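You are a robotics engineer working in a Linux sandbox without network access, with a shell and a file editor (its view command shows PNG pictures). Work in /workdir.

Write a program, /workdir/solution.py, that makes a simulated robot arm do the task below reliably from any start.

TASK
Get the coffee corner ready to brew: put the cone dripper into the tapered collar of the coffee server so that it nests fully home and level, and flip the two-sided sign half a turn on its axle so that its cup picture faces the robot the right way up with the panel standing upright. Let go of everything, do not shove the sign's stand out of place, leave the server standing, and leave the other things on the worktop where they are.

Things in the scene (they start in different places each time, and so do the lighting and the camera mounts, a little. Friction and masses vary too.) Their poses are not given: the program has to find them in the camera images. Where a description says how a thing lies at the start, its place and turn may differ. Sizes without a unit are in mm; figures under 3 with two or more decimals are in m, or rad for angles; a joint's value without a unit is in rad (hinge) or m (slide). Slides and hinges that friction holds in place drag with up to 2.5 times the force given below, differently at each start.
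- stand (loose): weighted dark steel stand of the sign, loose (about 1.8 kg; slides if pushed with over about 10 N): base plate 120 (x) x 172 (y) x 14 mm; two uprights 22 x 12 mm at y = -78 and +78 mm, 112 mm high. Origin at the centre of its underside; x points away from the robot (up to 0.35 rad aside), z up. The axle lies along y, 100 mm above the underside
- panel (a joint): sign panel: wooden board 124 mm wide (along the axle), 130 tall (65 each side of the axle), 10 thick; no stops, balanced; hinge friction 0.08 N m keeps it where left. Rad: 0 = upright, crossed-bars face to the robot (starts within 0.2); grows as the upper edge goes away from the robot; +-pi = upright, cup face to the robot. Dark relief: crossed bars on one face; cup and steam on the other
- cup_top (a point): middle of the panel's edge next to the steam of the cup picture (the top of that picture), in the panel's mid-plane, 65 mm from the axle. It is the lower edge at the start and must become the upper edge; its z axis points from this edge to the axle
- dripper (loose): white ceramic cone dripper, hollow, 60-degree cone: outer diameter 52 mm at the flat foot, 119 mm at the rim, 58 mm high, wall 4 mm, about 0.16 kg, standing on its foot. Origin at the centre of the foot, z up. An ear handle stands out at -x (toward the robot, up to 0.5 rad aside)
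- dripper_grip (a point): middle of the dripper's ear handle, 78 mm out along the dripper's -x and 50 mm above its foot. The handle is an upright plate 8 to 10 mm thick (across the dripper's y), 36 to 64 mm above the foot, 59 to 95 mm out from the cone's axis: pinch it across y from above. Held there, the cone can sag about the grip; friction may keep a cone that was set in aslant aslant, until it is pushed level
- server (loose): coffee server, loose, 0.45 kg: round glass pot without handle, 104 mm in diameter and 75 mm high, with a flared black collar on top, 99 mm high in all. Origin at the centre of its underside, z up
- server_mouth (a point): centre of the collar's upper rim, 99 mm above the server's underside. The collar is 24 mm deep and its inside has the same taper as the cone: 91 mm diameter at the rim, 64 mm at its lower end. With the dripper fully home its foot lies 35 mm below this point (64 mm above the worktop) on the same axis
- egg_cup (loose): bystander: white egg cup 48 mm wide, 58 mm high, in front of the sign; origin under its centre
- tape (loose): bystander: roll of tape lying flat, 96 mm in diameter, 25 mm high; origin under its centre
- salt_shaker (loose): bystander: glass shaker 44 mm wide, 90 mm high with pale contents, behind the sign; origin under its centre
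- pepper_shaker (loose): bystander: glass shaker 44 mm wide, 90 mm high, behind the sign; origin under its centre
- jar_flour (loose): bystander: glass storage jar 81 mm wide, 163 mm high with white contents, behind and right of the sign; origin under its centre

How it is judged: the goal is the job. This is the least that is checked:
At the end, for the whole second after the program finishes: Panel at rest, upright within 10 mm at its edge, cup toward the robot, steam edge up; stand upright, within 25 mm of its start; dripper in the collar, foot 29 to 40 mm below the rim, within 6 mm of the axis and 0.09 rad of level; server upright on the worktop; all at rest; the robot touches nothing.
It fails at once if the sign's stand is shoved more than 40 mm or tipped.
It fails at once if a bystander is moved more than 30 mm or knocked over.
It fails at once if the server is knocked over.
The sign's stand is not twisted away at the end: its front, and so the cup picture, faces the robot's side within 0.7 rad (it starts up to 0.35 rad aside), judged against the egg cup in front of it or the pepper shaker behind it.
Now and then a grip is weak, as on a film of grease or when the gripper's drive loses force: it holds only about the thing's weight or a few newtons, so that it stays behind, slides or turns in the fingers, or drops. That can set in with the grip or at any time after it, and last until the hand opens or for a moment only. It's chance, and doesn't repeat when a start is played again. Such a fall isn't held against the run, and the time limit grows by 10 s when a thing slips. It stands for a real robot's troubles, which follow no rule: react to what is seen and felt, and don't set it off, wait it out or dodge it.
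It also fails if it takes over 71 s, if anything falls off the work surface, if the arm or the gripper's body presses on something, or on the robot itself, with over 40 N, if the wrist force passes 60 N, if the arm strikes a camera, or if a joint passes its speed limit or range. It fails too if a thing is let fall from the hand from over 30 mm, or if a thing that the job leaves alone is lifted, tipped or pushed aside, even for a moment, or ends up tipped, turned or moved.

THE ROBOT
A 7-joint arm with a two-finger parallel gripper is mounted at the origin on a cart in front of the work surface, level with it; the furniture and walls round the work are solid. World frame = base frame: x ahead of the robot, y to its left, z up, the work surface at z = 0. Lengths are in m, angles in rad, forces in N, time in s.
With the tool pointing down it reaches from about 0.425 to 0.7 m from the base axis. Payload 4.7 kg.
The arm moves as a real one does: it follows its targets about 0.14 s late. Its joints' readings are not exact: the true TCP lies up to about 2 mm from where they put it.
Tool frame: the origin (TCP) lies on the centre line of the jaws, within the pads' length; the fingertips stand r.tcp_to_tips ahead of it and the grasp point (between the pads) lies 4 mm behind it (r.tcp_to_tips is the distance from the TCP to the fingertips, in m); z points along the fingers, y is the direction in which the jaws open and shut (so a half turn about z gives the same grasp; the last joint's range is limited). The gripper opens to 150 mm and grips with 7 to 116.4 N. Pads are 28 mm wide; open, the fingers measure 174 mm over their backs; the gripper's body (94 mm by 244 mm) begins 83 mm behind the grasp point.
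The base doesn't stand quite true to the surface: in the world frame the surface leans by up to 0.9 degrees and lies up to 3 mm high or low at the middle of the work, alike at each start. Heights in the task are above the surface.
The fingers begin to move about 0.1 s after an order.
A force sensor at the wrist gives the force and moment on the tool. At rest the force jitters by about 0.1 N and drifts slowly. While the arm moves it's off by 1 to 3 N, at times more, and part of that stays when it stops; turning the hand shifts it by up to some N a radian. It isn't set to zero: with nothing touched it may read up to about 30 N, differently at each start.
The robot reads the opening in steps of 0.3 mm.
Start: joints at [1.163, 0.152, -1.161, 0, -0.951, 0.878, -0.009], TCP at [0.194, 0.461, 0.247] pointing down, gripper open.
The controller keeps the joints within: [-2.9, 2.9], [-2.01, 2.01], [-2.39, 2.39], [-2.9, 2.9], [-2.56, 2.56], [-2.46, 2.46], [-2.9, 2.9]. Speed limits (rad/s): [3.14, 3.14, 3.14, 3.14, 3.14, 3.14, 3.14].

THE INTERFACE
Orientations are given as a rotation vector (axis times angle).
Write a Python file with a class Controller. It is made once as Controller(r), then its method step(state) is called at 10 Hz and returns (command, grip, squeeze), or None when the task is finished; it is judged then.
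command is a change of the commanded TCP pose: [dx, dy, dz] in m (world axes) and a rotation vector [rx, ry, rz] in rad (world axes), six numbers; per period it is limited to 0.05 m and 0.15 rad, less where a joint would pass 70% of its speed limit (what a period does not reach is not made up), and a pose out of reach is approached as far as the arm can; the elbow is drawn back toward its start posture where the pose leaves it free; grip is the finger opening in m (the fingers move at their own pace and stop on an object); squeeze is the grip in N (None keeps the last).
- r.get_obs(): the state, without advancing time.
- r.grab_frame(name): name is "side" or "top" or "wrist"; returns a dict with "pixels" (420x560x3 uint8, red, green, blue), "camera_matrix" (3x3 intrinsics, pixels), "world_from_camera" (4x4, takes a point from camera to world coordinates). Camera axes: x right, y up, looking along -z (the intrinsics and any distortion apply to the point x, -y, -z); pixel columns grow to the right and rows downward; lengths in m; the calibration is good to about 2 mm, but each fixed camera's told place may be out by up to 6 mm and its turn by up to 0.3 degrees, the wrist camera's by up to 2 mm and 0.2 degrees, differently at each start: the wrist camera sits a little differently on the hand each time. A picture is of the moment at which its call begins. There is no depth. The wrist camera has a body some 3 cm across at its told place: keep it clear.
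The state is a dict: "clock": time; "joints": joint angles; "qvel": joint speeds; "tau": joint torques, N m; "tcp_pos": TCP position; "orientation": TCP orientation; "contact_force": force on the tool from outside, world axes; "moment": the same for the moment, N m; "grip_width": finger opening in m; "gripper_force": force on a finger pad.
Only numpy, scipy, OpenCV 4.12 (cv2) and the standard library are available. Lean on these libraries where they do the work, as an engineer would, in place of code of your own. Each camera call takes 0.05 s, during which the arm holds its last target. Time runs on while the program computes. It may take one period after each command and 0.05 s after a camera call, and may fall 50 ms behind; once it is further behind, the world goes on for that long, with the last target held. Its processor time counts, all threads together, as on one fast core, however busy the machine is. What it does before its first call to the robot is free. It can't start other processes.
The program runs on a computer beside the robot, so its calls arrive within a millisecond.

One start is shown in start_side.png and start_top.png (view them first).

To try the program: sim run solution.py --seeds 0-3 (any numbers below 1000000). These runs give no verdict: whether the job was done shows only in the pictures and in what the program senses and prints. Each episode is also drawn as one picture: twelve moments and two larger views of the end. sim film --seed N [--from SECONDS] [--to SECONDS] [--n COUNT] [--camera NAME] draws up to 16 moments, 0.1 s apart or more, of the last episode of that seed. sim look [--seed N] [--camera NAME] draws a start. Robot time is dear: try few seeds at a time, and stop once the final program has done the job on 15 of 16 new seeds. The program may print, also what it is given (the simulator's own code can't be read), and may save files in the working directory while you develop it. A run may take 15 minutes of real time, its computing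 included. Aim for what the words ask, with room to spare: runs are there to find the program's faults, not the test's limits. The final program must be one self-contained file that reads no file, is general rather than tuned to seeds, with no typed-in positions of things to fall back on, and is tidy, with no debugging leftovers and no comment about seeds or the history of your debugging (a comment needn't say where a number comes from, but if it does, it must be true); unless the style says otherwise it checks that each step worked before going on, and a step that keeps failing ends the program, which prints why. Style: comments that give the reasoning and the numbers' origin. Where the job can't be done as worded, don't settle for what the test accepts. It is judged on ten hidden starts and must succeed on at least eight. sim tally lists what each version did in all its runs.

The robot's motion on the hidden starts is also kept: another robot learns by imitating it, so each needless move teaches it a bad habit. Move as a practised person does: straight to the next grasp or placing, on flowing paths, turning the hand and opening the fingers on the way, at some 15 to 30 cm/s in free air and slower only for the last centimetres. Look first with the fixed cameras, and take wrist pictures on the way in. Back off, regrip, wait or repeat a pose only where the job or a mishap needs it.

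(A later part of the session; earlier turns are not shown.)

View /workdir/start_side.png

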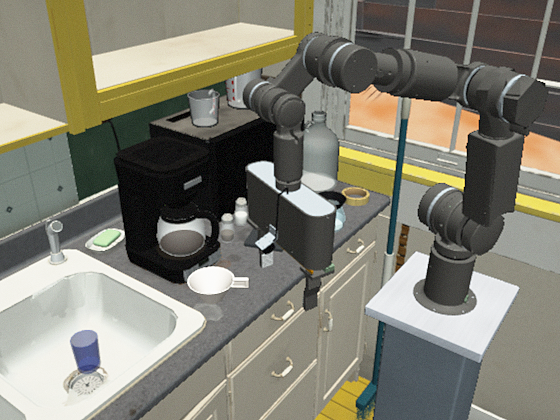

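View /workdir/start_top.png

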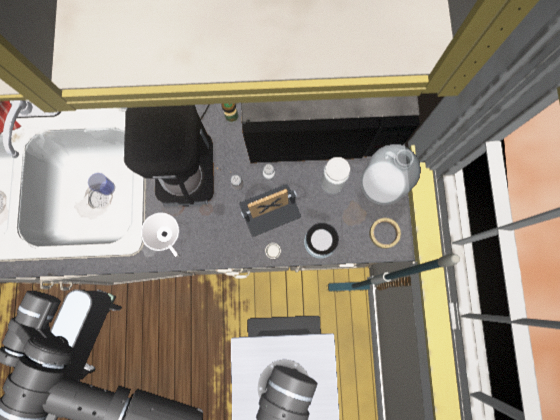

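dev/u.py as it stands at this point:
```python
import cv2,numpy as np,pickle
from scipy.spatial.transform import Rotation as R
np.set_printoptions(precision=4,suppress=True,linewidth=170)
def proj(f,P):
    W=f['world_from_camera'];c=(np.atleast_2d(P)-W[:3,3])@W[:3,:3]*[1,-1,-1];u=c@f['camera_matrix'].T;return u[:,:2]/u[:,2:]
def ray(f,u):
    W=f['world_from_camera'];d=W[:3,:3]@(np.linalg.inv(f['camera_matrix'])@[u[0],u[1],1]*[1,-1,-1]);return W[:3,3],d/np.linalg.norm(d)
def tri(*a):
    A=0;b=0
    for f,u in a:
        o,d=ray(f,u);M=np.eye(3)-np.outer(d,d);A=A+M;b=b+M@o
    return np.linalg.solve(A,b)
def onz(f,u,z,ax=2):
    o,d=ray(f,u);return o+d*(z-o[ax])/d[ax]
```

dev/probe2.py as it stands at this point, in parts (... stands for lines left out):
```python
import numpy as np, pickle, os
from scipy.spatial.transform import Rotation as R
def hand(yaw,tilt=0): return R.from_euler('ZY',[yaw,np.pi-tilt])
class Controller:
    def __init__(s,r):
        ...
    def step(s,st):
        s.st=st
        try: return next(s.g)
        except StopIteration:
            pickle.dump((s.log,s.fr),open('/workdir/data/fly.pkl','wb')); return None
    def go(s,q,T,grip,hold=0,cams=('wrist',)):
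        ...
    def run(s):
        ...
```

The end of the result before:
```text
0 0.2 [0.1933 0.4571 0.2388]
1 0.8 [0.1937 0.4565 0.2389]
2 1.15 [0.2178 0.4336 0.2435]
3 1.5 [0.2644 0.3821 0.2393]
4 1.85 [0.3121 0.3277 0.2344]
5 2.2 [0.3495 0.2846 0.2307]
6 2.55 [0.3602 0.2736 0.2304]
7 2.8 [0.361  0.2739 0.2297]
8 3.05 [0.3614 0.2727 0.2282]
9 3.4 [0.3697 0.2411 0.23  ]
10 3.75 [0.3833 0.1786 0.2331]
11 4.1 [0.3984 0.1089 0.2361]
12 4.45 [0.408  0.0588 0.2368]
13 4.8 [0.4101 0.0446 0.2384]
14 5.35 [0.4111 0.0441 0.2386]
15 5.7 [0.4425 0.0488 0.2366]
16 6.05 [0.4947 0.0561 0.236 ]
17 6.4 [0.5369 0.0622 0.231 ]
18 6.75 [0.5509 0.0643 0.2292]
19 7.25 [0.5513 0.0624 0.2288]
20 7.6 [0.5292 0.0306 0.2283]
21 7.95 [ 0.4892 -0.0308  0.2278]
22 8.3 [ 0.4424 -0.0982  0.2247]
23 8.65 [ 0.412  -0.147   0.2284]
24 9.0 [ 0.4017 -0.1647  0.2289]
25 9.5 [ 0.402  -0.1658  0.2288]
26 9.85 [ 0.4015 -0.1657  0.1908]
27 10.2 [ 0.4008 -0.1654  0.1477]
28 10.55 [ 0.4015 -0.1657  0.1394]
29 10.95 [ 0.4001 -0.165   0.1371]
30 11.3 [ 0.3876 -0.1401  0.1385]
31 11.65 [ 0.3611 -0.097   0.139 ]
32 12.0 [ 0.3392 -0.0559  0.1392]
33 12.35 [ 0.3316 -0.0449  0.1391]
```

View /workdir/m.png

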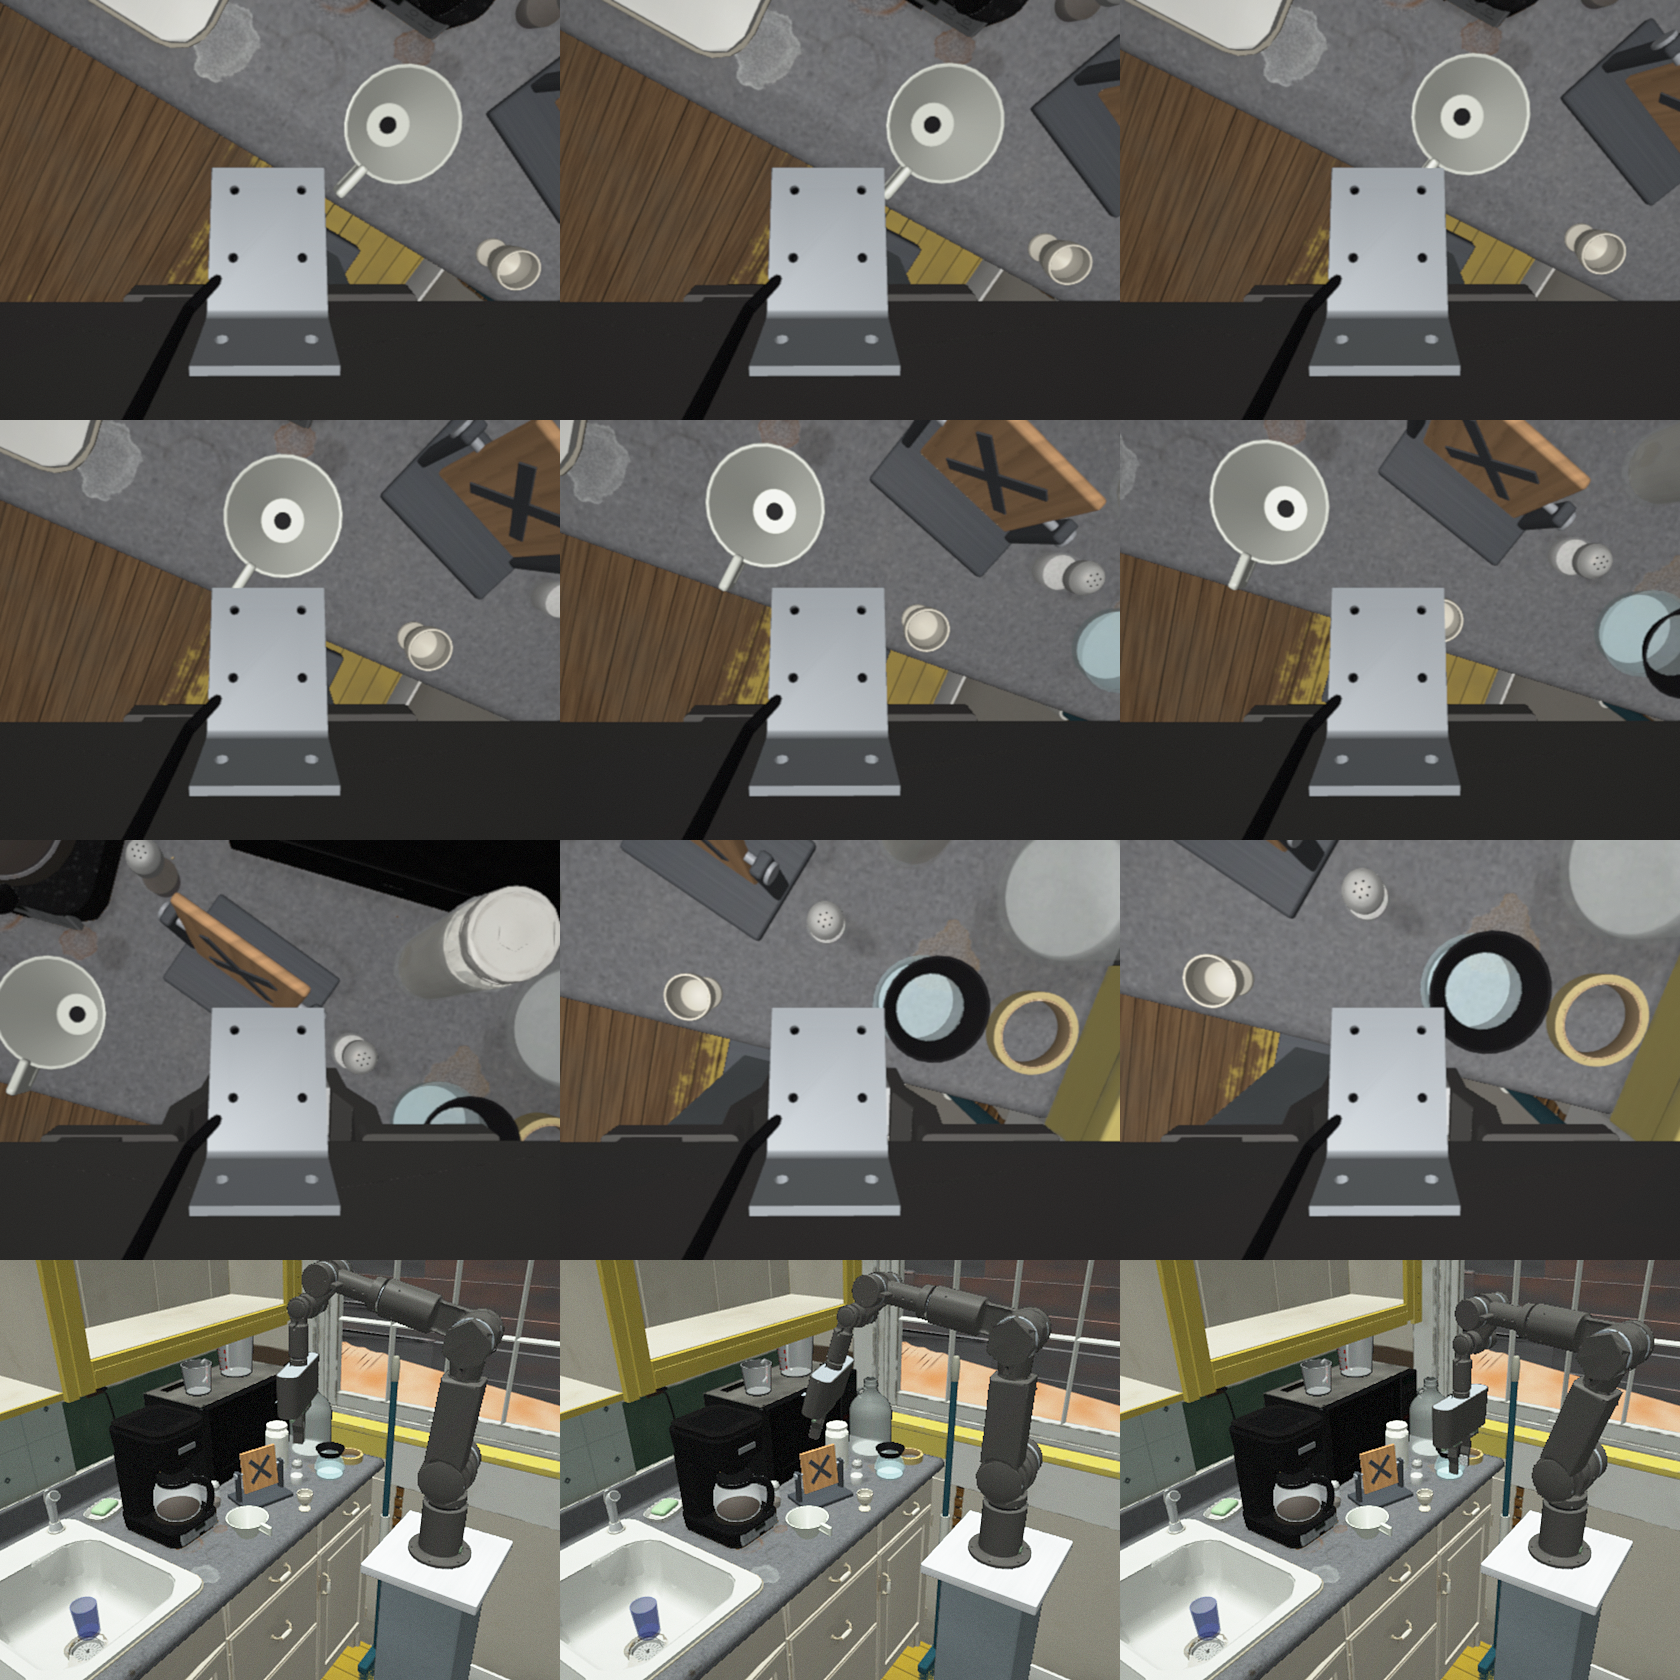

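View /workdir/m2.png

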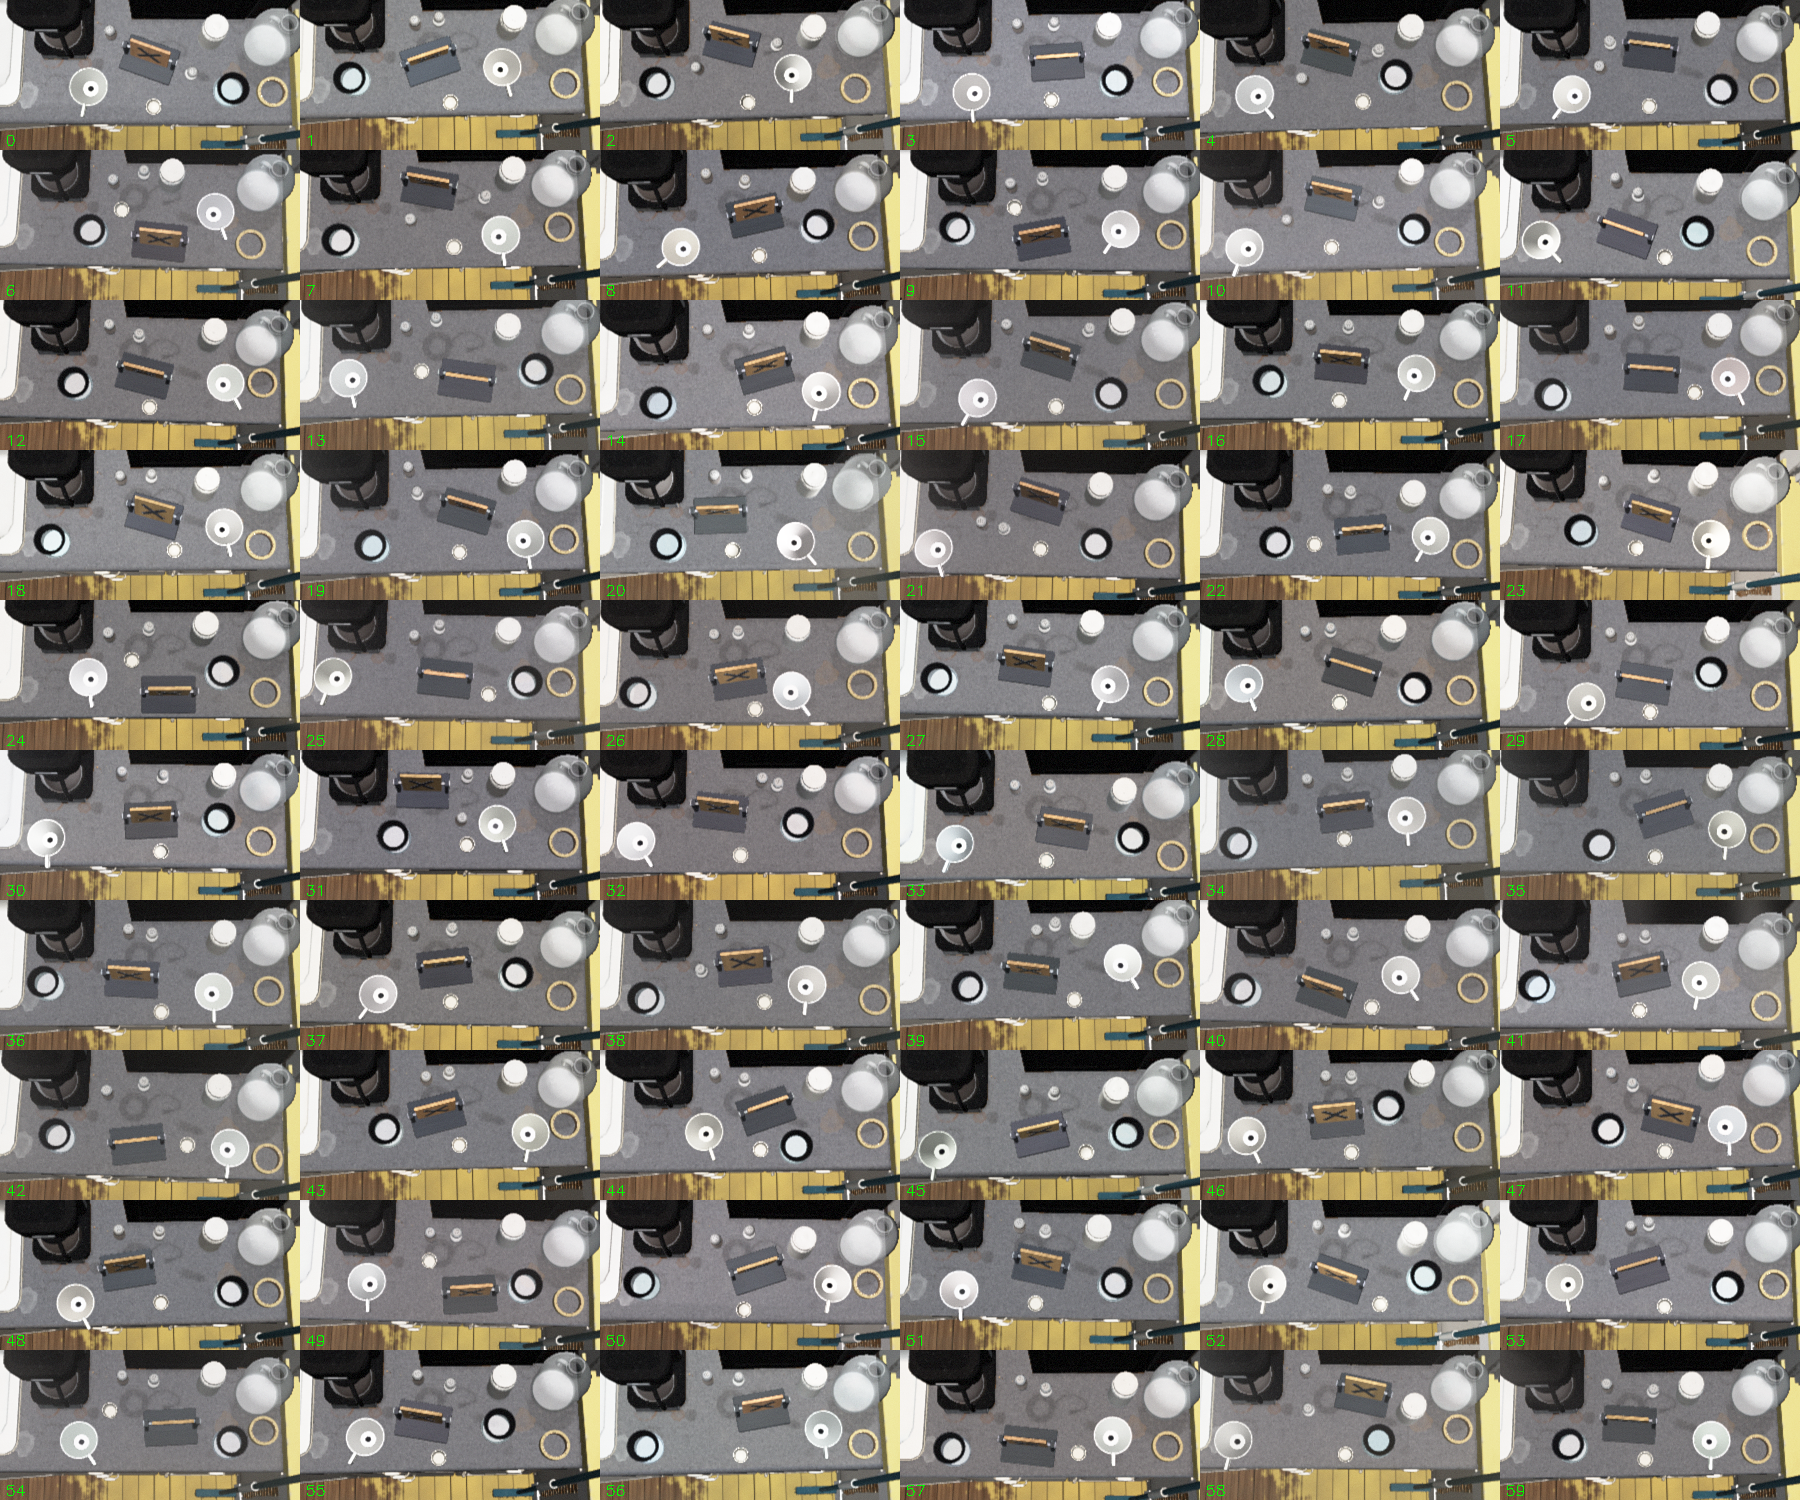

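```bash
cd /workdir/dev; cat > kin.py <<'E'
from u import *
from scipy.optimize import least_squares
def fk(q,L,all=False):
    M=np.eye(3);p=np.zeros(3);P=[]
    for a,ax,l in zip(q,([0,0,1],[0,1,0],[0,-1,0],[0,0,1],[0,-1,0],[0,1,0],[0,0,1]),(L[0],L[1],0,L[2],L[3],0,L[4])):
        M=M@cv2.Rodrigues(np.array(ax,float)*a)[0];p=p+M[:,2]*l;P.append(p)
    return np.array(P) if all else (p,M)
log,fr=pickle.load(open('/workdir/data/fly.pkl','rb'))
r=least_squares(lambda L:np.concatenate([fk(s['joints'],L)[0]-s['tcp_pos'] for s,_ in log]),[.3,.4,.4,.15,.45]);L=r.x
q0=np.array([1.163,0.152,-1.161,0,-0.951,0.878,-0.009])
def ik(p,yaw,t):
    Rt=R.from_euler('ZY',[yaw,np.pi-t]).as_matrix()
    def f(q):
        a,M=fk(q,L);return np.r_[a-p,cv2.Rodrigues(M@Rt.T)[0].ravel(),.003*(q-q0)]
    return least_squares(f,np.r_[0,q0[1:]]).x
if __name__=='__main__':
    print(L,abs(r.fun).max(),max(np.linalg.norm(fk(s['joints'],L)[1]-R.from_rotvec(s['orientation']).as_matrix()) for s,_ in log))
    for a in [([.3315,-.045,.139],0,0),([.41,0,.058],0,.55),([.365,0,.1],0,.45),([.41,-.05,.058],.35,.55),([.41,.08,.058],-.35,.55),([.52,0,.058],0,.55),([.66,.08,.16],-.3,.55)]:
        q=ik(*a);print(a,q.round(2),fk(q,L,1)[[1,3,4]][:,[0,2]].round(2).tolist())
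E
python3 kin.py
cat > vision.py <<'E'
import cv2
import numpy as np
from scipy.interpolate import CubicSpline
from scipy.ndimage import gaussian_filter1d
from scipy.optimize import least_squares

X, Y, Z = np.eye(3)

# Sizes from the task description, in m.
AXLE_Z = 0.100
PANEL_HALF = np.array([0.005, 0.062, 0.065])
BASE_HALF = np.array([0.060, 0.086, 0.007])
RIM_R, RIM_Z, FOOT_R = 0.0595, 0.058, 0.026
HANDLE_END, HANDLE_TOP, HANDLE_HALF = 0.095, 0.064, 0.0045
MOUTH_Z, THROAT_R, THROAT_Z = 0.099, 0.032, 0.075
HOME_Z = 0.064                  # the seated dripper's foot above the server's underside
JAR_R, JAR_Z = 0.0405, 0.163
# Sizes that the description leaves out, measured in wrist pictures.
HOLE_R, HOLE_Z = 0.009, 0.004   # dark outlet in the dripper's floor
COLLAR_R = 0.049                # outside of the collar's rim


# ---------------------------------------------------------------- geometry

def rot(vector):
    return cv2.Rodrigues(np.asarray(vector, float))[0]


def pose(rotation, position):
    matrix = np.eye(4)
    matrix[:3, :3], matrix[:3, 3] = rotation, position
    return matrix


def apply(frame, points):
    return np.asarray(points) @ frame[:3, :3].T + frame[:3, 3]


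# ------------------------------------------------------------------ vision
# A thing is located by fitting its known outline to the edges in a picture. An outline is a
# table with one row for each edge point: position (3), tangent (3), body, channel, signed.
# Tangents run anticlockwise round the brighter side, seen from the camera; an edge that is
# not "signed" may be brighter on either side.

GREY, WOOD = 0, 1


def edge_rows(points, tangents, body=0, channel=GREY, signed=True):
    tags = np.tile([body, channel, signed], (len(points), 1))
    return np.hstack([points, np.broadcast_to(tangents, points.shape), tags])


def circle_edges(radius, height, count, bright_inside):
    angle = np.linspace(0, 2 * np.pi, count, endpoint=False)
    radial = np.outer(np.cos(angle), X) + np.outer(np.sin(angle), Y)
    return edge_rows(radius * radial + height * Z, np.cross(Z if bright_inside else -Z, radial))


def box_edges(centre, half, eye, spacing, **tags):
    """A box's silhouette: the edges between a face that the eye sees and one that it does not."""
    faces = [(n, n @ (eye - centre) > abs(n) @ half) for n in (X, -X, Y, -Y, Z, -Z)]
    rows = []
    for front in (n for n, seen in faces if seen):
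        for back in (n for n, seen in faces if not seen and n @ front == 0):
            along = np.cross(front, back)
            length = abs(along) @ half
            steps = np.linspace(-length, length, int(2 * length / spacing) + 3)[1:-1]
            rows.append(edge_rows(centre + (front + back) * half + np.outer(steps, along),
                                  along, **tags))
    return np.vstack(rows)


class View:
    """One picture with its calibration."""

    def __init__(self, frame, on_wrist=False):
        rgb = frame["pixels"].astype(np.float32)
        # Red minus blue sets the wooden panel off from everything grey, in light or shade.
        self.channels = cv2.cvtColor(rgb, cv2.COLOR_RGB2GRAY), rgb[..., 0] - rgb[..., 2]
        self.eye = frame["world_from_camera"][:3, 3]
        self.matrix = (frame["camera_matrix"] @ np.diag([1.0, -1, -1])
                       @ np.linalg.inv(frame["world_from_camera"])[:3])
        self.clear = np.zeros(rgb.shape[:2], np.uint8)
        self.clear[4:-4, 4:-4] = 1
        if on_wrist:
            # The hand's body, its bracket and the fingers, as wrist pictures show them, with
            # a margin for the camera's varying seat.
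            self.clear[272:] = self.clear[155:, 196:342] = self.clear[215:, 160:385] = 0

    def project(self, points):
        image = points @ self.matrix[:, :3].T + self.matrix[:, 3]
        return image[..., :2] / np.maximum(image[..., 2:], 1e-3)

    def hide(self, points):
        """Leave out the part of the picture that the hull of these points covers."""
        cv2.fillConvexPoly(self.clear, cv2.convexHull(self.project(points).astype(np.int32)), 0)

    def sees(self, pixels):
        return sample(self.clear, pixels[None], cv2.INTER_NEAREST)[0] > 0

    def read(self, pixels, channel):
        """Values at pixels[row, column], each row from its own channel."""
        return np.where(channel[:, None] == GREY, *(sample(c, pixels) for c in self.channels))


def sample(image, pixels, method=cv2.INTER_LINEAR):
    return cv2.remap(image, pixels.astype(np.float32), None, method,
                     borderMode=cv2.BORDER_REPLICATE)


class Thing:
    """A thing with pose parameters p, of which the first three are its position."""

    MIN_SLOPE = 3.0     # grey levels per pixel: weaker edges drown in the worktop's speckle

    def __init__(self, p):
        self.p = np.array(p, float)

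    def place(self, p, edges, shift=0.0):
        frames = np.array(self.frames(p))[edges[:, 6].astype(int)]
        local = edges[:, :3] + shift * edges[:, 3:6]
        return np.einsum("nij,nj->ni", frames[:, :3, :3], local) + frames[:, :3, 3]

    def outline(self, view, p):
        """The edge points in view, their pixels, and their normals toward the darker side."""
        edges = self.edges([apply(np.linalg.inv(f), view.eye) for f in self.frames(p)])
        pixels = view.project(self.place(p, edges))
        tangent = view.project(self.place(p, edges, 1e-4)) - pixels
        normal = tangent[:, ::-1] * [-1, 1] / (np.hypot(*tangent.T)[:, None] + 1e-12)
        seen = view.sees(pixels)
        return edges[seen], pixels[seen], normal[seen]

    def search(self, view, p, reach):
        """Slide the outline over a level grid of 2 mm; return the best (score, p)."""
        edges, _, normal = self.outline(view, p)
        if len(edges) < 20:
            return 0.0, p
        steps = np.arange(-reach, reach + 1e-6, 0.002)
        shifts = (steps[:, None, None] * X + steps[:, None] * Y).reshape(-1, 3)
        pixels = view.project(self.place(p, edges)[:, None] + shifts)
        step = 1.5 * normal[:, None]
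        contrast = view.read(pixels - step, edges[:, 7]) - view.read(pixels + step, edges[:, 7])
        # Saturating makes many faint edges count for more than a few strong ones.
        score = np.tanh(np.where(edges[:, 8:] > 0, contrast, abs(contrast)) / 25).mean(0)
        return score.max(), np.r_[p[:3] + shifts[score.argmax()], p[3:]]

    def fit(self, view, sigma, reach=0.0, guesses=None):
        """Refine p from one picture; keep it and return True only if the outline is there.

        sigma says how far each parameter may be from its guess, reach how far to search.
        """
        guesses = [self.p] if guesses is None else guesses
        prior = p = max((self.search(view, g, reach) for g in guesses), key=lambda s: s[0])[1]
        for span in (6, 3, 2):
            edges, pixels, normal = self.outline(view, p)
            if len(edges) < 20:
                return False
            offsets = np.arange(-span - 2, span + 2.01, 0.25)
            profile = view.read(pixels[:, None] + offsets[:, None] * normal[:, None], edges[:, 7])
            slope = -4 * gaussian_filter1d(profile, 2.5, order=1, mode="nearest")[:, 8:-8]
            slope = np.where(edges[:, 8:] > 0, slope, abs(slope))
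            target = (pixels * normal).sum(1) + offsets[8:-8][slope.argmax(1)]
            found = slope.max(1) > self.MIN_SLOPE

            def misfit(q):
                miss = (view.project(self.place(q, edges)) * normal).sum(1) - target
                return np.r_[miss[found], (q - prior) / sigma]

            result = least_squares(misfit, p, loss="cauchy", f_scale=span / 3, x_scale=sigma,
                                   max_nfev=6)
            p = result.x
        self.support = (abs(result.fun[:-len(p)]) < 1.2).sum() / len(edges)
        if self.support > 0.5:
            self.p = p
        return self.support > 0.5


class Sign(Thing):
    """p = x, y, z, yaw, and how far the panel's first upper edge has turned toward the robot."""

    @staticmethod
    def frames(p):
        stand = pose(rot(p[3] * Z), p[:3])
        return [stand, stand @ pose(rot(-p[4] * Y), AXLE_Z * Z)]

    @staticmethod
    def edges(eyes):
        # The base plate can be as grey as the worktop, so the panel gets most of the points.
        return np.vstack([box_edges(BASE_HALF[2] * Z, BASE_HALF, eyes[0], 0.014, signed=False),
                          box_edges(0 * Z, PANEL_HALF, eyes[1], 0.005, body=1, channel=WOOD)])


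class Dripper(Thing):
    """p = x, y, z, yaw, pitch (positive when the cone sags from its handle), roll."""

    @staticmethod
    def frames(p):
        return [pose(rot(p[3] * Z) @ rot(p[4] * Y) @ rot(p[5] * X), p[:3])]

    @staticmethod
    def edges(eyes):
        # The rim gives the position, the outlet 54 mm below it the tilt, the handle the yaw.
        handle = box_edges(np.array([-0.077, 0, 0.050]), np.array([0.018, HANDLE_HALF, 0.014]),
                           eyes[0], 0.003)
        return np.vstack([circle_edges(RIM_R, RIM_Z, 72, True),
                          circle_edges(HOLE_R, HOLE_Z, 24, False),
                          handle[(handle[:, 0] < -0.066) & (handle[:, 5] == 0)]])


class Server(Thing):
    """p = x, y, z."""

    @staticmethod
    def frames(p):
        return [pose(np.eye(3), p)]

    @staticmethod
    def edges(eyes):
        # Only the black collar has firm edges. Seen aslant, the near side of its rim hides
        # its throat, and the throat stands out beyond that rim: use each where it is free.
        rows = np.vstack([circle_edges(COLLAR_R, MOUTH_Z, 72, False),
                          circle_edges(THROAT_R, THROAT_Z, 36, True)])
        radial = rows[:, :3] * [1, 1, 0] / np.hypot(*rows[:, :2].T)[:, None]
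        inward = np.sin(np.pi / 6) * Z - np.cos(np.pi / 6) * radial
        return rows[((eyes[0] - rows[:, :3]) * inward).sum(1) > 0]


class Plan:
    """The top picture redrawn as level maps of all that the arm can reach, 2 mm to a cell."""

    CELL = 0.002

    def __init__(self, view):
        self.view = view
        self.grid = (np.arange(0.28, 0.76, self.CELL)[:, None, None] * X
                     + np.arange(-0.48, 0.52, self.CELL)[:, None] * Y)

    def at(self, height, channel=GREY):
        return sample(self.view.channels[channel], self.view.project(self.grid + height * Z))

    def discs(self, radius, height):
        """For each cell, how much of a circle round it is an edge: +1 bright inside, -1 dark."""
        image = self.at(height)
        slopes = [cv2.Sobel(image, cv2.CV_32F, *order) / 8 for order in ((0, 1), (1, 0))]
        size = np.hypot(*slopes) + Thing.MIN_SLOPE
        cells = int(radius / self.CELL) + 3
        offsets = np.mgrid[-cells:cells + 1, -cells:cells + 1]
        distance = np.hypot(*offsets) + 1e-9
        ring = np.exp(-(distance - radius / self.CELL) ** 2)
        return -sum(cv2.filter2D(slope / size, -1, offset / distance * ring / ring.sum())
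                    for slope, offset in zip(slopes, offsets))

    def best(self, score):
        return self.grid.reshape(-1, 3)[score.argmax()]

    def jar(self):
        """The jar's lid is the only disc of its size that is white all over."""
        lid = cv2.getStructuringElement(cv2.MORPH_ELLIPSE, (33, 33))
        return self.best(self.discs(JAR_R - 0.003, JAR_Z) * cv2.erode(self.at(JAR_Z), lid))

    def server(self):
        score = np.minimum(-self.discs(COLLAR_R, MOUTH_Z), self.discs(THROAT_R, THROAT_Z))
        server = Server(self.best(score))
        return server if server.fit(self.view, [0.01, 0.01, 0.001]) else None

    def dripper(self):
        score = np.minimum(self.discs(RIM_R, RIM_Z), -self.discs(HOLE_R, HOLE_Z))
        guesses = [np.r_[self.best(score), yaw, 0, 0] for yaw in np.arange(-np.pi, np.pi, 0.07)]
        dripper = Dripper(guesses[0])
        sigma = [0.01, 0.01, 0.001, 0.2, 0.01, 0.01]
        return dripper if dripper.fit(self.view, sigma, guesses=guesses) else None

    def sign(self):
        """Start from the panel's upper edge, a lit wooden bar with grey worktop behind it."""
        wood = self.at(AXLE_Z + PANEL_HALF[2], WOOD)
        rows, columns = np.mgrid[-45:46, -45:46] * self.CELL
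        found = []
        for yaw in np.arange(-0.42, 0.43, 0.06):
            across = rows * np.cos(yaw) + columns * np.sin(yaw)
            along = abs(columns * np.cos(yaw) - rows * np.sin(yaw))
            bar = (abs(across) < 0.005) & (along < 0.062)
            behind = (abs(across - 0.015) < 0.005) & (along < 0.062)
            ends = (abs(across) < 0.005) & (abs(along - 0.076) < 0.008)
            score = np.minimum(*(cv2.filter2D(wood, -1, bar / bar.sum() - grey / grey.sum())
                                 for grey in (behind, ends)))
            found.append((score.max(), yaw, self.best(score)))
        _, yaw, edge = max(found, key=lambda f: f[0])
        guesses = [np.r_[edge + rot(yaw * Z) @ X * PANEL_HALF[2] * np.sin(turn), yaw, turn]
                   for turn in np.linspace(-0.2, 0.2, 9)]
        sign = Sign(guesses[0])
        return sign if sign.fit(self.view, [0.01, 0.01, 0.001, 0.1, 0.1], 0.004, guesses) else None

E
cat > ttop.py <<'E'
from u import *
from vision import *
import time
st,fr=pickle.load(open('../data/fly.pkl','rb'));ref=[f for f in fr if f[0]=='top'][0][2]
K=ref['camera_matrix'];sift=cv2.SIFT_create();m=np.zeros((420,560),np.uint8);m[105:285,:440]=255
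k0,d0=sift.detectAndCompute(ref['pixels'],m)
def frame(i):
    im=cv2.imread(f'../looks/top_{i}.png')[...,::-1].copy();k,d=sift.detectAndCompute(im,None)
    ms=[a for a,b in cv2.BFMatcher().knnMatch(d0,d,2) if a.distance<.75*b.distance]
    a=np.array([k0[x.queryIdx].pt for x in ms]);b=np.array([k[x.trainIdx].pt for x in ms])
    ok=cv2.findHomography(a,b,cv2.RANSAC,1.5)[1].ravel()>0
    f=lambda u:(lambda v:v/np.linalg.norm(v,axis=1)[:,None])(np.c_[u,np.ones(len(u))]@np.linalg.inv(K).T*[1,-1,-1])
    W=ref['world_from_camera'].copy();W[:3,:3]=W[:3,:3]@R.align_vectors(f(a[ok]),f(b[ok]))[0].as_matrix()
    return dict(pixels=im,camera_matrix=K,world_from_camera=W)
def draw(f,v,things,k=2):
    im=cv2.resize(f['pixels'][...,::-1],None,fx=k,fy=k,interpolation=cv2.INTER_CUBIC)
    for t in things:
        if t is not None:
            for u in t.outline(v,t.p)[1]: im[int(round((u[1]+.5)*k-.5)),int(round((u[0]+.5)*k-.5))]=(0,0,255)
    return im
if __name__=='__main__':
    out=[];ims=[];cv2.setNumThreads(1)
    for i in range(80):
        f=frame(i);t=time.time();v=View(f);P=Plan(v);th=[P.sign(),P.dripper(),P.server()];j=P.jar();t=time.time()-t
        print(i,'%.2f'%t,*[(x.p[k].round(3),round(float(x.support),2)) if x else None for x,k in zip(th,([0,1,3,4],[0,1,3],[0,1]))],j[:2])
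        out.append([x and x.p for x in th]+[j]);im=draw(f,v,th);cv2.circle(im,tuple((v.project(j+JAR_Z*Z)*2).astype(int)),3,(255,0,0),-1);ims.append(im[290:560,270:800])
    pickle.dump(out,open('../data/layouts.pkl','wb'))
    cv2.imwrite('../m.png',np.vstack([np.hstack([ims[i] for i in r]) for r in ([15,20,25],[31,34,35],[45,54,56],[58,13,42])]))
E
python3 ttop.py | sed 's/array//g'
```

View /workdir/m.png

```text
[0.2547 0.338  0.367  0.1219 0.3582] 0.0046367743729732805 1.5507661395695427e-15
([0.3315, -0.045, 0.139], 0, 0) [-0.13 -0.29 -1.81 -0.   -1.05  0.58 -0.13] [[-0.1, 0.58], [0.27, 0.6], [0.33, 0.5]]
([0.41, 0, 0.058], 0, 0.55) [ 0.   -0.66 -2.38 -0.   -0.84  0.03  0.  ] [[-0.21, 0.52], [0.16, 0.47], [0.22, 0.36]]
([0.365, 0, 0.1], 0, 0.45) [ 0.   -0.75 -2.27 -0.   -0.99  0.18  0.  ] [[-0.23, 0.5], [0.14, 0.52], [0.21, 0.42]]
([0.41, -0.05, 0.058], 0.35, 0.55) [-0.58 -0.56 -2.4   0.51 -0.57  0.45 -1.14] [[-0.15, 0.54], [0.15, 0.45], [0.23, 0.36]]
([0.41, 0.08, 0.058], -0.35, 0.55) [ 0.72 -0.44 -2.29 -0.55 -0.79  0.28  1.28] [[-0.11, 0.56], [0.16, 0.46], [0.23, 0.36]]
([0.52, 0, 0.058], 0, 0.55) [ 0.   -0.25 -2.15 -0.   -0.65  0.04  0.  ] [[-0.08, 0.58], [0.26, 0.46], [0.33, 0.36]]
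([0.66, 0.08, 0.16], -0.3, 0.55) [ 0.33  0.15 -1.53 -0.37 -0.71  0.32  0.75] [[0.05, 0.59], [0.39, 0.55], [0.48, 0.47]]
0 0.60 (([ 0.575,  0.022, -0.349, -0.112]), 0.97) (([ 0.48 ,  0.211, -0.207]), 0.99) (([ 0.47 , -0.228]), 1.0) [ 0.644 -0.174]
1 0.55 (([0.549, 0.065, 0.31 , 0.179]), 0.83) (([ 0.511, -0.165,  0.261]), 0.99) (([0.483, 0.3  ]), 1.0) [ 0.64  -0.192]
2 0.61 (([ 0.623,  0.075, -0.298, -0.04 ]), 0.99) (([ 0.504, -0.116, -0.1  ]), 0.97) (([0.482, 0.301]), 0.87) [ 0.618 -0.17 ]
3 0.55 (([ 0.552, -0.003,  0.053,  0.171]), 0.98) (([0.453, 0.262, 0.042]), 0.97) (([ 0.475, -0.182]), 1.0) [ 0.624 -0.156]
4 0.56 (([ 0.614,  0.062, -0.308, -0.028]), 0.98) (([0.477, 0.296, 0.646]), 0.96) (([ 0.517, -0.138]), 1.0) [ 0.652 -0.184]
5 0.53 (([ 0.604,  0.011, -0.152,  0.216]), 0.84) (([ 0.46 ,  0.254, -0.692]), 0.96) (([ 0.46 , -0.202]), 0.96) [ 0.642 -0.158]
6 0.50 (([ 0.453, -0.019, -0.094, -0.178]), 0.96) (([ 0.543, -0.194,  0.357]), 0.98) (([0.475, 0.192]), 1.0) [ 0.638 -0.05 ]
7 0.50 (([ 0.633,  0.046, -0.207,  0.232]), 0.8) (([ 0.46 , -0.173,  0.102]), 0.99) (([0.45 , 0.317]), 0.99) [ 0.644 -0.204]
8 0.54 (([ 0.562, -0.013,  0.2  , -0.152]), 0.97) (([ 0.455,  0.218, -0.889]), 0.99) (([ 0.505, -0.203]), 0.98) [ 0.626 -0.154]
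9 0.52 (([ 0.479,  0.058,  0.19 , -0.1  ]), 0.97) (([ 0.498, -0.189, -0.607]), 0.97) (([0.495, 0.316]), 0.96) [ 0.63  -0.158]
10 0.55 (([ 0.611,  0.043, -0.256, -0.003]), 0.99) (([ 0.446,  0.316, -0.364]), 0.92) (([ 0.48 , -0.202]), 0.99) [ 0.64 -0.19]
11 0.53 (([ 0.51 ,  0.089, -0.344,  0.122]), 0.91) (([0.481, 0.35 , 0.739]), 0.96) (([ 0.502, -0.13 ]), 1.0) [ 0.644 -0.164]
12 0.58 (([ 0.522,  0.027, -0.23 ,  0.179]), 0.76) (([ 0.491, -0.227,  0.534]), 0.97) (([0.476, 0.236]), 0.97) [ 0.624 -0.176]
13 0.57 (([ 0.476, -0.03 , -0.182,  0.162]), 0.94) (([0.489, 0.335, 0.219]), 0.95) (([ 0.494, -0.241]), 0.99) [ 0.616 -0.154]
14 0.56 (([ 0.549, -0.032,  0.254, -0.07 ]), 0.98) (([ 0.468, -0.206, -0.313]), 0.99) (([0.445, 0.295]), 1.0) [ 0.654 -0.19 ]
15 0.54 (([ 0.584,  0.02 , -0.329, -0.028]), 0.98) (([ 0.444,  0.245, -0.529]), 0.99) (([ 0.448, -0.161]), 1.0) [ 0.656 -0.194]
16 0.56 (([ 0.555,  0.046, -0.117, -0.055]), 0.97) (([ 0.506, -0.186, -0.439]), 0.96) (([0.483, 0.264]), 0.96) [ 0.638 -0.16 ]
17 0.53 (([ 0.509,  0.006, -0.096,  0.147]), 0.99) (([ 0.483, -0.239,  0.405]), 0.99) (([0.436, 0.308]), 0.92) [ 0.622 -0.196]
18 0.52 (([ 0.557,  0.015, -0.293, -0.182]), 0.95) (([ 0.502, -0.202,  0.189]), 0.97) (([0.467, 0.329]), 0.98) [ 0.622 -0.14 ]
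19 0.57 (([ 0.575, -0.042, -0.299,  0.205]), 0.82) (([ 0.464, -0.218,  0.107]), 0.96) (([0.452, 0.252]), 0.99) [ 0.644 -0.176]
20 0.59 (([ 0.546,  0.09 , -0.004,  0.054]), 0.95) (([ 0.451, -0.146,  0.683]), 0.98) (([0.447, 0.247]), 1.0) [ 0.632 -0.198]
21 0.68 (([ 0.618,  0.037, -0.298, -0.037]), 0.97) (([0.446, 0.357, 0.35 ]), 0.92) (([ 0.464, -0.137]), 1.0) [ 0.624 -0.142]
22 0.66 (([ 0.509, -0.02 ,  0.103,  0.142]), 0.82) (([ 0.493, -0.233, -0.522]), 0.96) (([0.464, 0.24 ]), 0.98) [ 0.6   -0.164]
23 0.67 (([ 0.539, -0.009, -0.272, -0.056]), 0.99) (([ 0.464, -0.196, -0.106]), 0.97) (([0.475, 0.202]), 1.0) [ 0.636 -0.162]
24 0.67 (([ 0.448, -0.035, -0.002,  0.104]), 0.82) (([0.49 , 0.213, 0.121]), 0.97) (([ 0.5  , -0.199]), 1.0) [ 0.632 -0.144]
25 0.68 (([ 0.498,  0.013, -0.096,  0.185]), 0.96) (([ 0.492,  0.357, -0.404]), 0.88) (([ 0.48 , -0.234]), 0.99) [ 0.62  -0.168]
26 0.65 (([ 0.51 ,  0.052,  0.139, -0.119]), 0.98) (([ 0.464, -0.116,  0.597]), 0.99) (([0.459, 0.356]), 0.97) [ 0.632 -0.128]
27 0.64 (([ 0.541,  0.077, -0.131, -0.163]), 0.98) (([ 0.471, -0.187, -0.442]), 0.96) (([0.477, 0.338]), 1.0) [ 0.636 -0.12 ]
28 0.64 (([ 0.527, -0.015, -0.354,  0.188]), 0.98) (([0.492, 0.318, 0.386]), 0.94) (([ 0.456, -0.204]), 1.0) [ 0.63 -0.14]
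29 0.64 (([ 0.507,  0.037, -0.166,  0.144]), 0.96) (([ 0.444,  0.213, -0.766]), 0.99) (([ 0.526, -0.169]), 1.0) [ 0.638 -0.18 ]
30 0.65 (([ 0.529,  0.017,  0.058, -0.118]), 0.99) (([0.457, 0.337, 0.079]), 0.96) (([ 0.517, -0.19 ]), 0.96) [ 0.636 -0.198]
31 0.51 (([ 0.637,  0.09 , -0.031, -0.074]), 0.91) (([ 0.511, -0.145,  0.315]), 0.97) (([0.468, 0.173]), 0.92) [ 0.642 -0.154]
32 0.56 (([ 0.571,  0.097, -0.133, -0.068]), 0.97) (([0.465, 0.35 , 0.562]), 0.96) (([ 0.512, -0.144]), 1.0) [ 0.63  -0.186]
33 0.55 (([ 0.529, -0.014, -0.188, -0.019]), 0.97) (([ 0.478,  0.324, -0.376]), 0.92) (([ 0.48 , -0.219]), 1.0) [ 0.614 -0.19 ]
34 0.49 (([0.553, 0.025, 0.111, 0.18 ]), 0.84) (([ 0.517, -0.17 ,  0.004]), 0.98) (([0.445, 0.351]), 1.0) [ 0.646 -0.156]
35 0.57 (([ 0.555, -0.039,  0.318,  0.168]), 0.96) (([ 0.496, -0.234, -0.1  ]), 0.97) (([0.443, 0.159]), 1.0) [ 0.634 -0.194]
36 0.49 (([ 0.52 ,  0.086, -0.083, -0.077]), 0.96) (([ 0.467, -0.169, -0.016]), 0.98) (([0.5  , 0.348]), 1.0) [ 0.624 -0.188]
37 0.57 (([0.556, 0.033, 0.137, 0.185]), 0.84) (([ 0.457,  0.234, -0.642]), 0.98) (([ 0.521, -0.189]), 1.0) [ 0.63 -0.16]
38 0.48 (([ 0.56 ,  0.044,  0.086, -0.169]), 0.91) (([ 0.492, -0.154, -0.112]), 0.99) (([0.451, 0.341]), 0.97) [ 0.64  -0.162]
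39 0.48 (([ 0.518,  0.092, -0.153, -0.032]), 0.97) (([ 0.53 , -0.198,  0.492]), 0.99) (([0.463, 0.277]), 0.99) [ 0.624 -0.07 ]
40 0.53 (([ 0.471,  0.109, -0.331, -0.078]), 0.98) (([ 0.52 , -0.126,  0.605]), 0.98) (([0.465, 0.361]), 0.97) [ 0.646 -0.166]
41 0.53 (([ 0.543,  0.04 ,  0.23 , -0.132]), 0.99) (([ 0.515, -0.147, -0.224]), 0.97) (([0.493, 0.358]), 0.96) [ 0.652 -0.184]
42 0.60 (([0.474, 0.05 , 0.13 , 0.131]), 0.96) (([ 0.46 , -0.239, -0.119]), 0.98) (([0.487, 0.295]), 0.95) [ 0.624 -0.186]
43 0.58 (([ 0.549,  0.054,  0.232, -0.027]), 0.99) (([ 0.472, -0.238, -0.213]), 0.97) (([0.488, 0.208]), 1.0) [ 0.632 -0.182]
44 0.53 (([ 0.564, -0.029,  0.337,  0.158]), 0.94) (([0.49 , 0.165, 0.324]), 0.96) (([ 0.437, -0.115]), 1.0) [ 0.626 -0.184]
45 0.53 (([ 0.503,  0.041,  0.217, -0.01 ]), 0.99) (([ 0.454,  0.354, -0.141]), 0.89) (([ 0.489, -0.225]), 1.0) [ 0.61  -0.188]
46 0.54 (([ 0.529,  0.066,  0.077, -0.177]), 0.98) (([0.471, 0.34 , 0.44 ]), 0.97) (([ 0.55 , -0.097]), 1.0) [ 0.636 -0.194]
47 0.51 (([ 0.528, -0.041, -0.286, -0.18 ]), 0.99) (([ 0.493, -0.216,  0.023]), 0.98) (([0.489, 0.152]), 1.0) [ 0.652 -0.166]
48 0.47 (([ 0.558,  0.087,  0.129, -0.054]), 0.97) (([0.444, 0.244, 0.474]), 0.95) (([ 0.461, -0.231]), 0.97) [ 0.632 -0.18 ]
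49 0.47 (([ 0.462, -0.04 ,  0.092, -0.067]), 0.98) (([0.487, 0.279, 0.085]), 0.94) (([ 0.485, -0.207]), 0.99) [ 0.642 -0.158]
50 0.51 (([ 0.538, -0.005,  0.343,  0.151]), 0.96) (([ 0.49 , -0.241, -0.21 ]), 0.97) (([0.481, 0.345]), 0.97) [ 0.604 -0.138]
51 0.52 (([ 0.534,  0.017, -0.201, -0.11 ]), 0.97) (([0.447, 0.267, 0.093]), 0.98) (([ 0.471, -0.211]), 1.0) [ 0.62 -0.15]
52 0.50 (([ 0.512,  0.044, -0.355, -0.025]), 0.98) (([ 0.486,  0.261, -0.209]), 0.94) (([ 0.5  , -0.223]), 1.0) [ 0.612 -0.182]
53 0.48 (([0.532, 0.073, 0.298, 0.176]), 0.88) (([0.481, 0.301, 0.183]), 0.94) (([ 0.464, -0.198]), 1.0) [ 0.62  -0.172]
54 0.48 (([ 0.516, -0.06 ,  0.051,  0.178]), 0.92) (([0.468, 0.226, 0.586]), 0.96) (([ 0.458, -0.238]), 0.97) [ 0.646 -0.176]
55 0.48 (([ 0.532,  0.077, -0.209, -0.011]), 0.95) (([ 0.477,  0.254, -0.551]), 0.94) (([ 0.501, -0.156]), 1.0) [ 0.634 -0.17 ]
56 0.48 (([ 0.577, -0.038,  0.155, -0.024]), 0.98) (([ 0.495, -0.227,  0.057]), 0.93) (([0.454, 0.321]), 1.0) [ 0.634 -0.19 ]
57 0.62 (([ 0.474,  0.101, -0.177,  0.096]), 0.72) (([ 0.495, -0.164,  0.002]), 0.99) (([0.455, 0.331]), 0.98) [ 0.626 -0.188]
58 0.64 (([ 0.614, -0.056, -0.209, -0.12 ]), 0.91) (([ 0.454,  0.345, -0.205]), 0.9) (([ 0.451, -0.098]), 1.0) [ 0.542 -0.194]
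59 0.69 (([ 0.539,  0.059, -0.092,  0.17 ]), 0.92) (([ 0.475, -0.197, -0.072]), 0.98) (([0.464, 0.238]), 0.98) [ 0.62  -0.128]
60 0.83 (([ 0.564, -0.036,  0.34 , -0.139]), 0.96) (([ 0.504, -0.212, -0.037]), 0.99) (([0.462, 0.282]), 0.97) [ 0.644 -0.168]
61 0.83 (([ 0.596, -0.031,  0.152,  0.023]), 0.93) (([ 0.476, -0.171,  0.026]), 0.97) (([0.462, 0.199]), 1.0) [ 0.642 -0.192]
62 0.66 (([ 0.503,  0.091, -0.167, -0.067]), 0.97) (([ 0.446, -0.233,  0.583]), 0.98) (([0.447, 0.308]), 1.0) [ 0.636 -0.178]
63 0.48 (([ 0.442,  0.044, -0.003,  0.126]), 0.96) (([ 0.572, -0.19 ,  0.007]), 0.96) (([0.493, 0.324]), 0.99) [ 0.566 -0.05 ]
64 0.49 (([ 0.557,  0.098, -0.138, -0.128]), 0.98) (([ 0.473,  0.27 , -0.766]), 0.97) (([ 0.493, -0.175]), 0.98) [ 0.636 -0.176]
65 0.63 (([ 0.474,  0.115, -0.2  , -0.162]), 1.0) (([ 0.498, -0.129, -0.118]), 0.97) (([0.474, 0.299]), 1.0) [ 0.622 -0.166]
66 0.65 (([ 0.567, -0.036,  0.089,  0.013]), 0.96) (([ 0.493, -0.202,  0.055]), 0.98) (([0.489, 0.332]), 0.95) [ 0.638 -0.174]
67 0.63 (([ 0.534,  0.003, -0.149, -0.029]), 0.98) (([ 0.507, -0.201, -0.272]), 0.97) (([0.47 , 0.326]), 0.97) [ 0.628 -0.176]
68 0.63 (([ 0.597, -0.024,  0.085, -0.171]), 0.91) (([ 0.44 ,  0.225, -0.105]), 0.99) (([ 0.455, -0.13 ]), 1.0) [ 0.638 -0.192]
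69 0.63 (([0.509, 0.132, 0.121, 0.16 ]), 0.7) (([ 0.586, -0.083, -0.591]), 0.97) (([0.457, 0.353]), 0.98) [ 0.518 -0.216]
70 0.63 (([ 0.612, -0.032,  0.339, -0.091]), 0.97) (([ 0.494, -0.159,  0.843]), 0.99) (([0.464, 0.307]), 0.98) [ 0.63  -0.184]
71 0.66 (([0.476, 0.125, 0.058, 0.13 ]), 0.91) (([0.459, 0.364, 0.001]), 0.88) (([ 0.488, -0.134]), 1.0) [ 0.64  -0.164]
72 0.49 (([ 0.556, -0.008, -0.278, -0.075]), 0.98) (([ 0.488, -0.203, -0.182]), 0.98) (([0.496, 0.186]), 1.0) [ 0.642 -0.178]
73 0.63 (([ 0.527, -0.015,  0.349,  0.146]), 0.84) (([0.494, 0.335, 0.387]), 0.95) (([ 0.514, -0.197]), 0.98) [ 0.638 -0.156]
74 0.65 (([ 0.478,  0.099,  0.103, -0.042]), 0.99) (([ 0.453, -0.325, -0.075]), 0.92) (([0.452, 0.356]), 1.0) [ 0.63  -0.142]
75 0.64 (([ 0.536,  0.031,  0.126, -0.172]), 0.99) (([ 0.449, -0.226,  0.161]), 0.94) (([0.504, 0.352]), 0.95) [ 0.646 -0.186]
76 0.63 (([0.55 , 0.039, 0.157, 0.177]), 0.97) (([ 0.469,  0.274, -0.557]), 0.94) (([ 0.446, -0.17 ]), 1.0) [ 0.644 -0.16 ]
77 0.66 (([ 0.527,  0.109, -0.151,  0.128]), 0.82) (([ 0.594, -0.075,  0.421]), 0.97) (([0.448, 0.278]), 1.0) [ 0.534 -0.206]
78 0.64 (([0.506, 0.125, 0.231, 0.16 ]), 0.78) (([ 0.482,  0.324, -0.054]), 0.91) (([ 0.488, -0.133]), 1.0) [ 0.614 -0.164]
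79 0.65 (([ 0.535, -0.032, -0.348,  0.199]), 0.98) (([ 0.446,  0.365, -0.442]), 0.91) (([ 0.483, -0.196]), 1.0) [ 0.648 -0.19 ]
```

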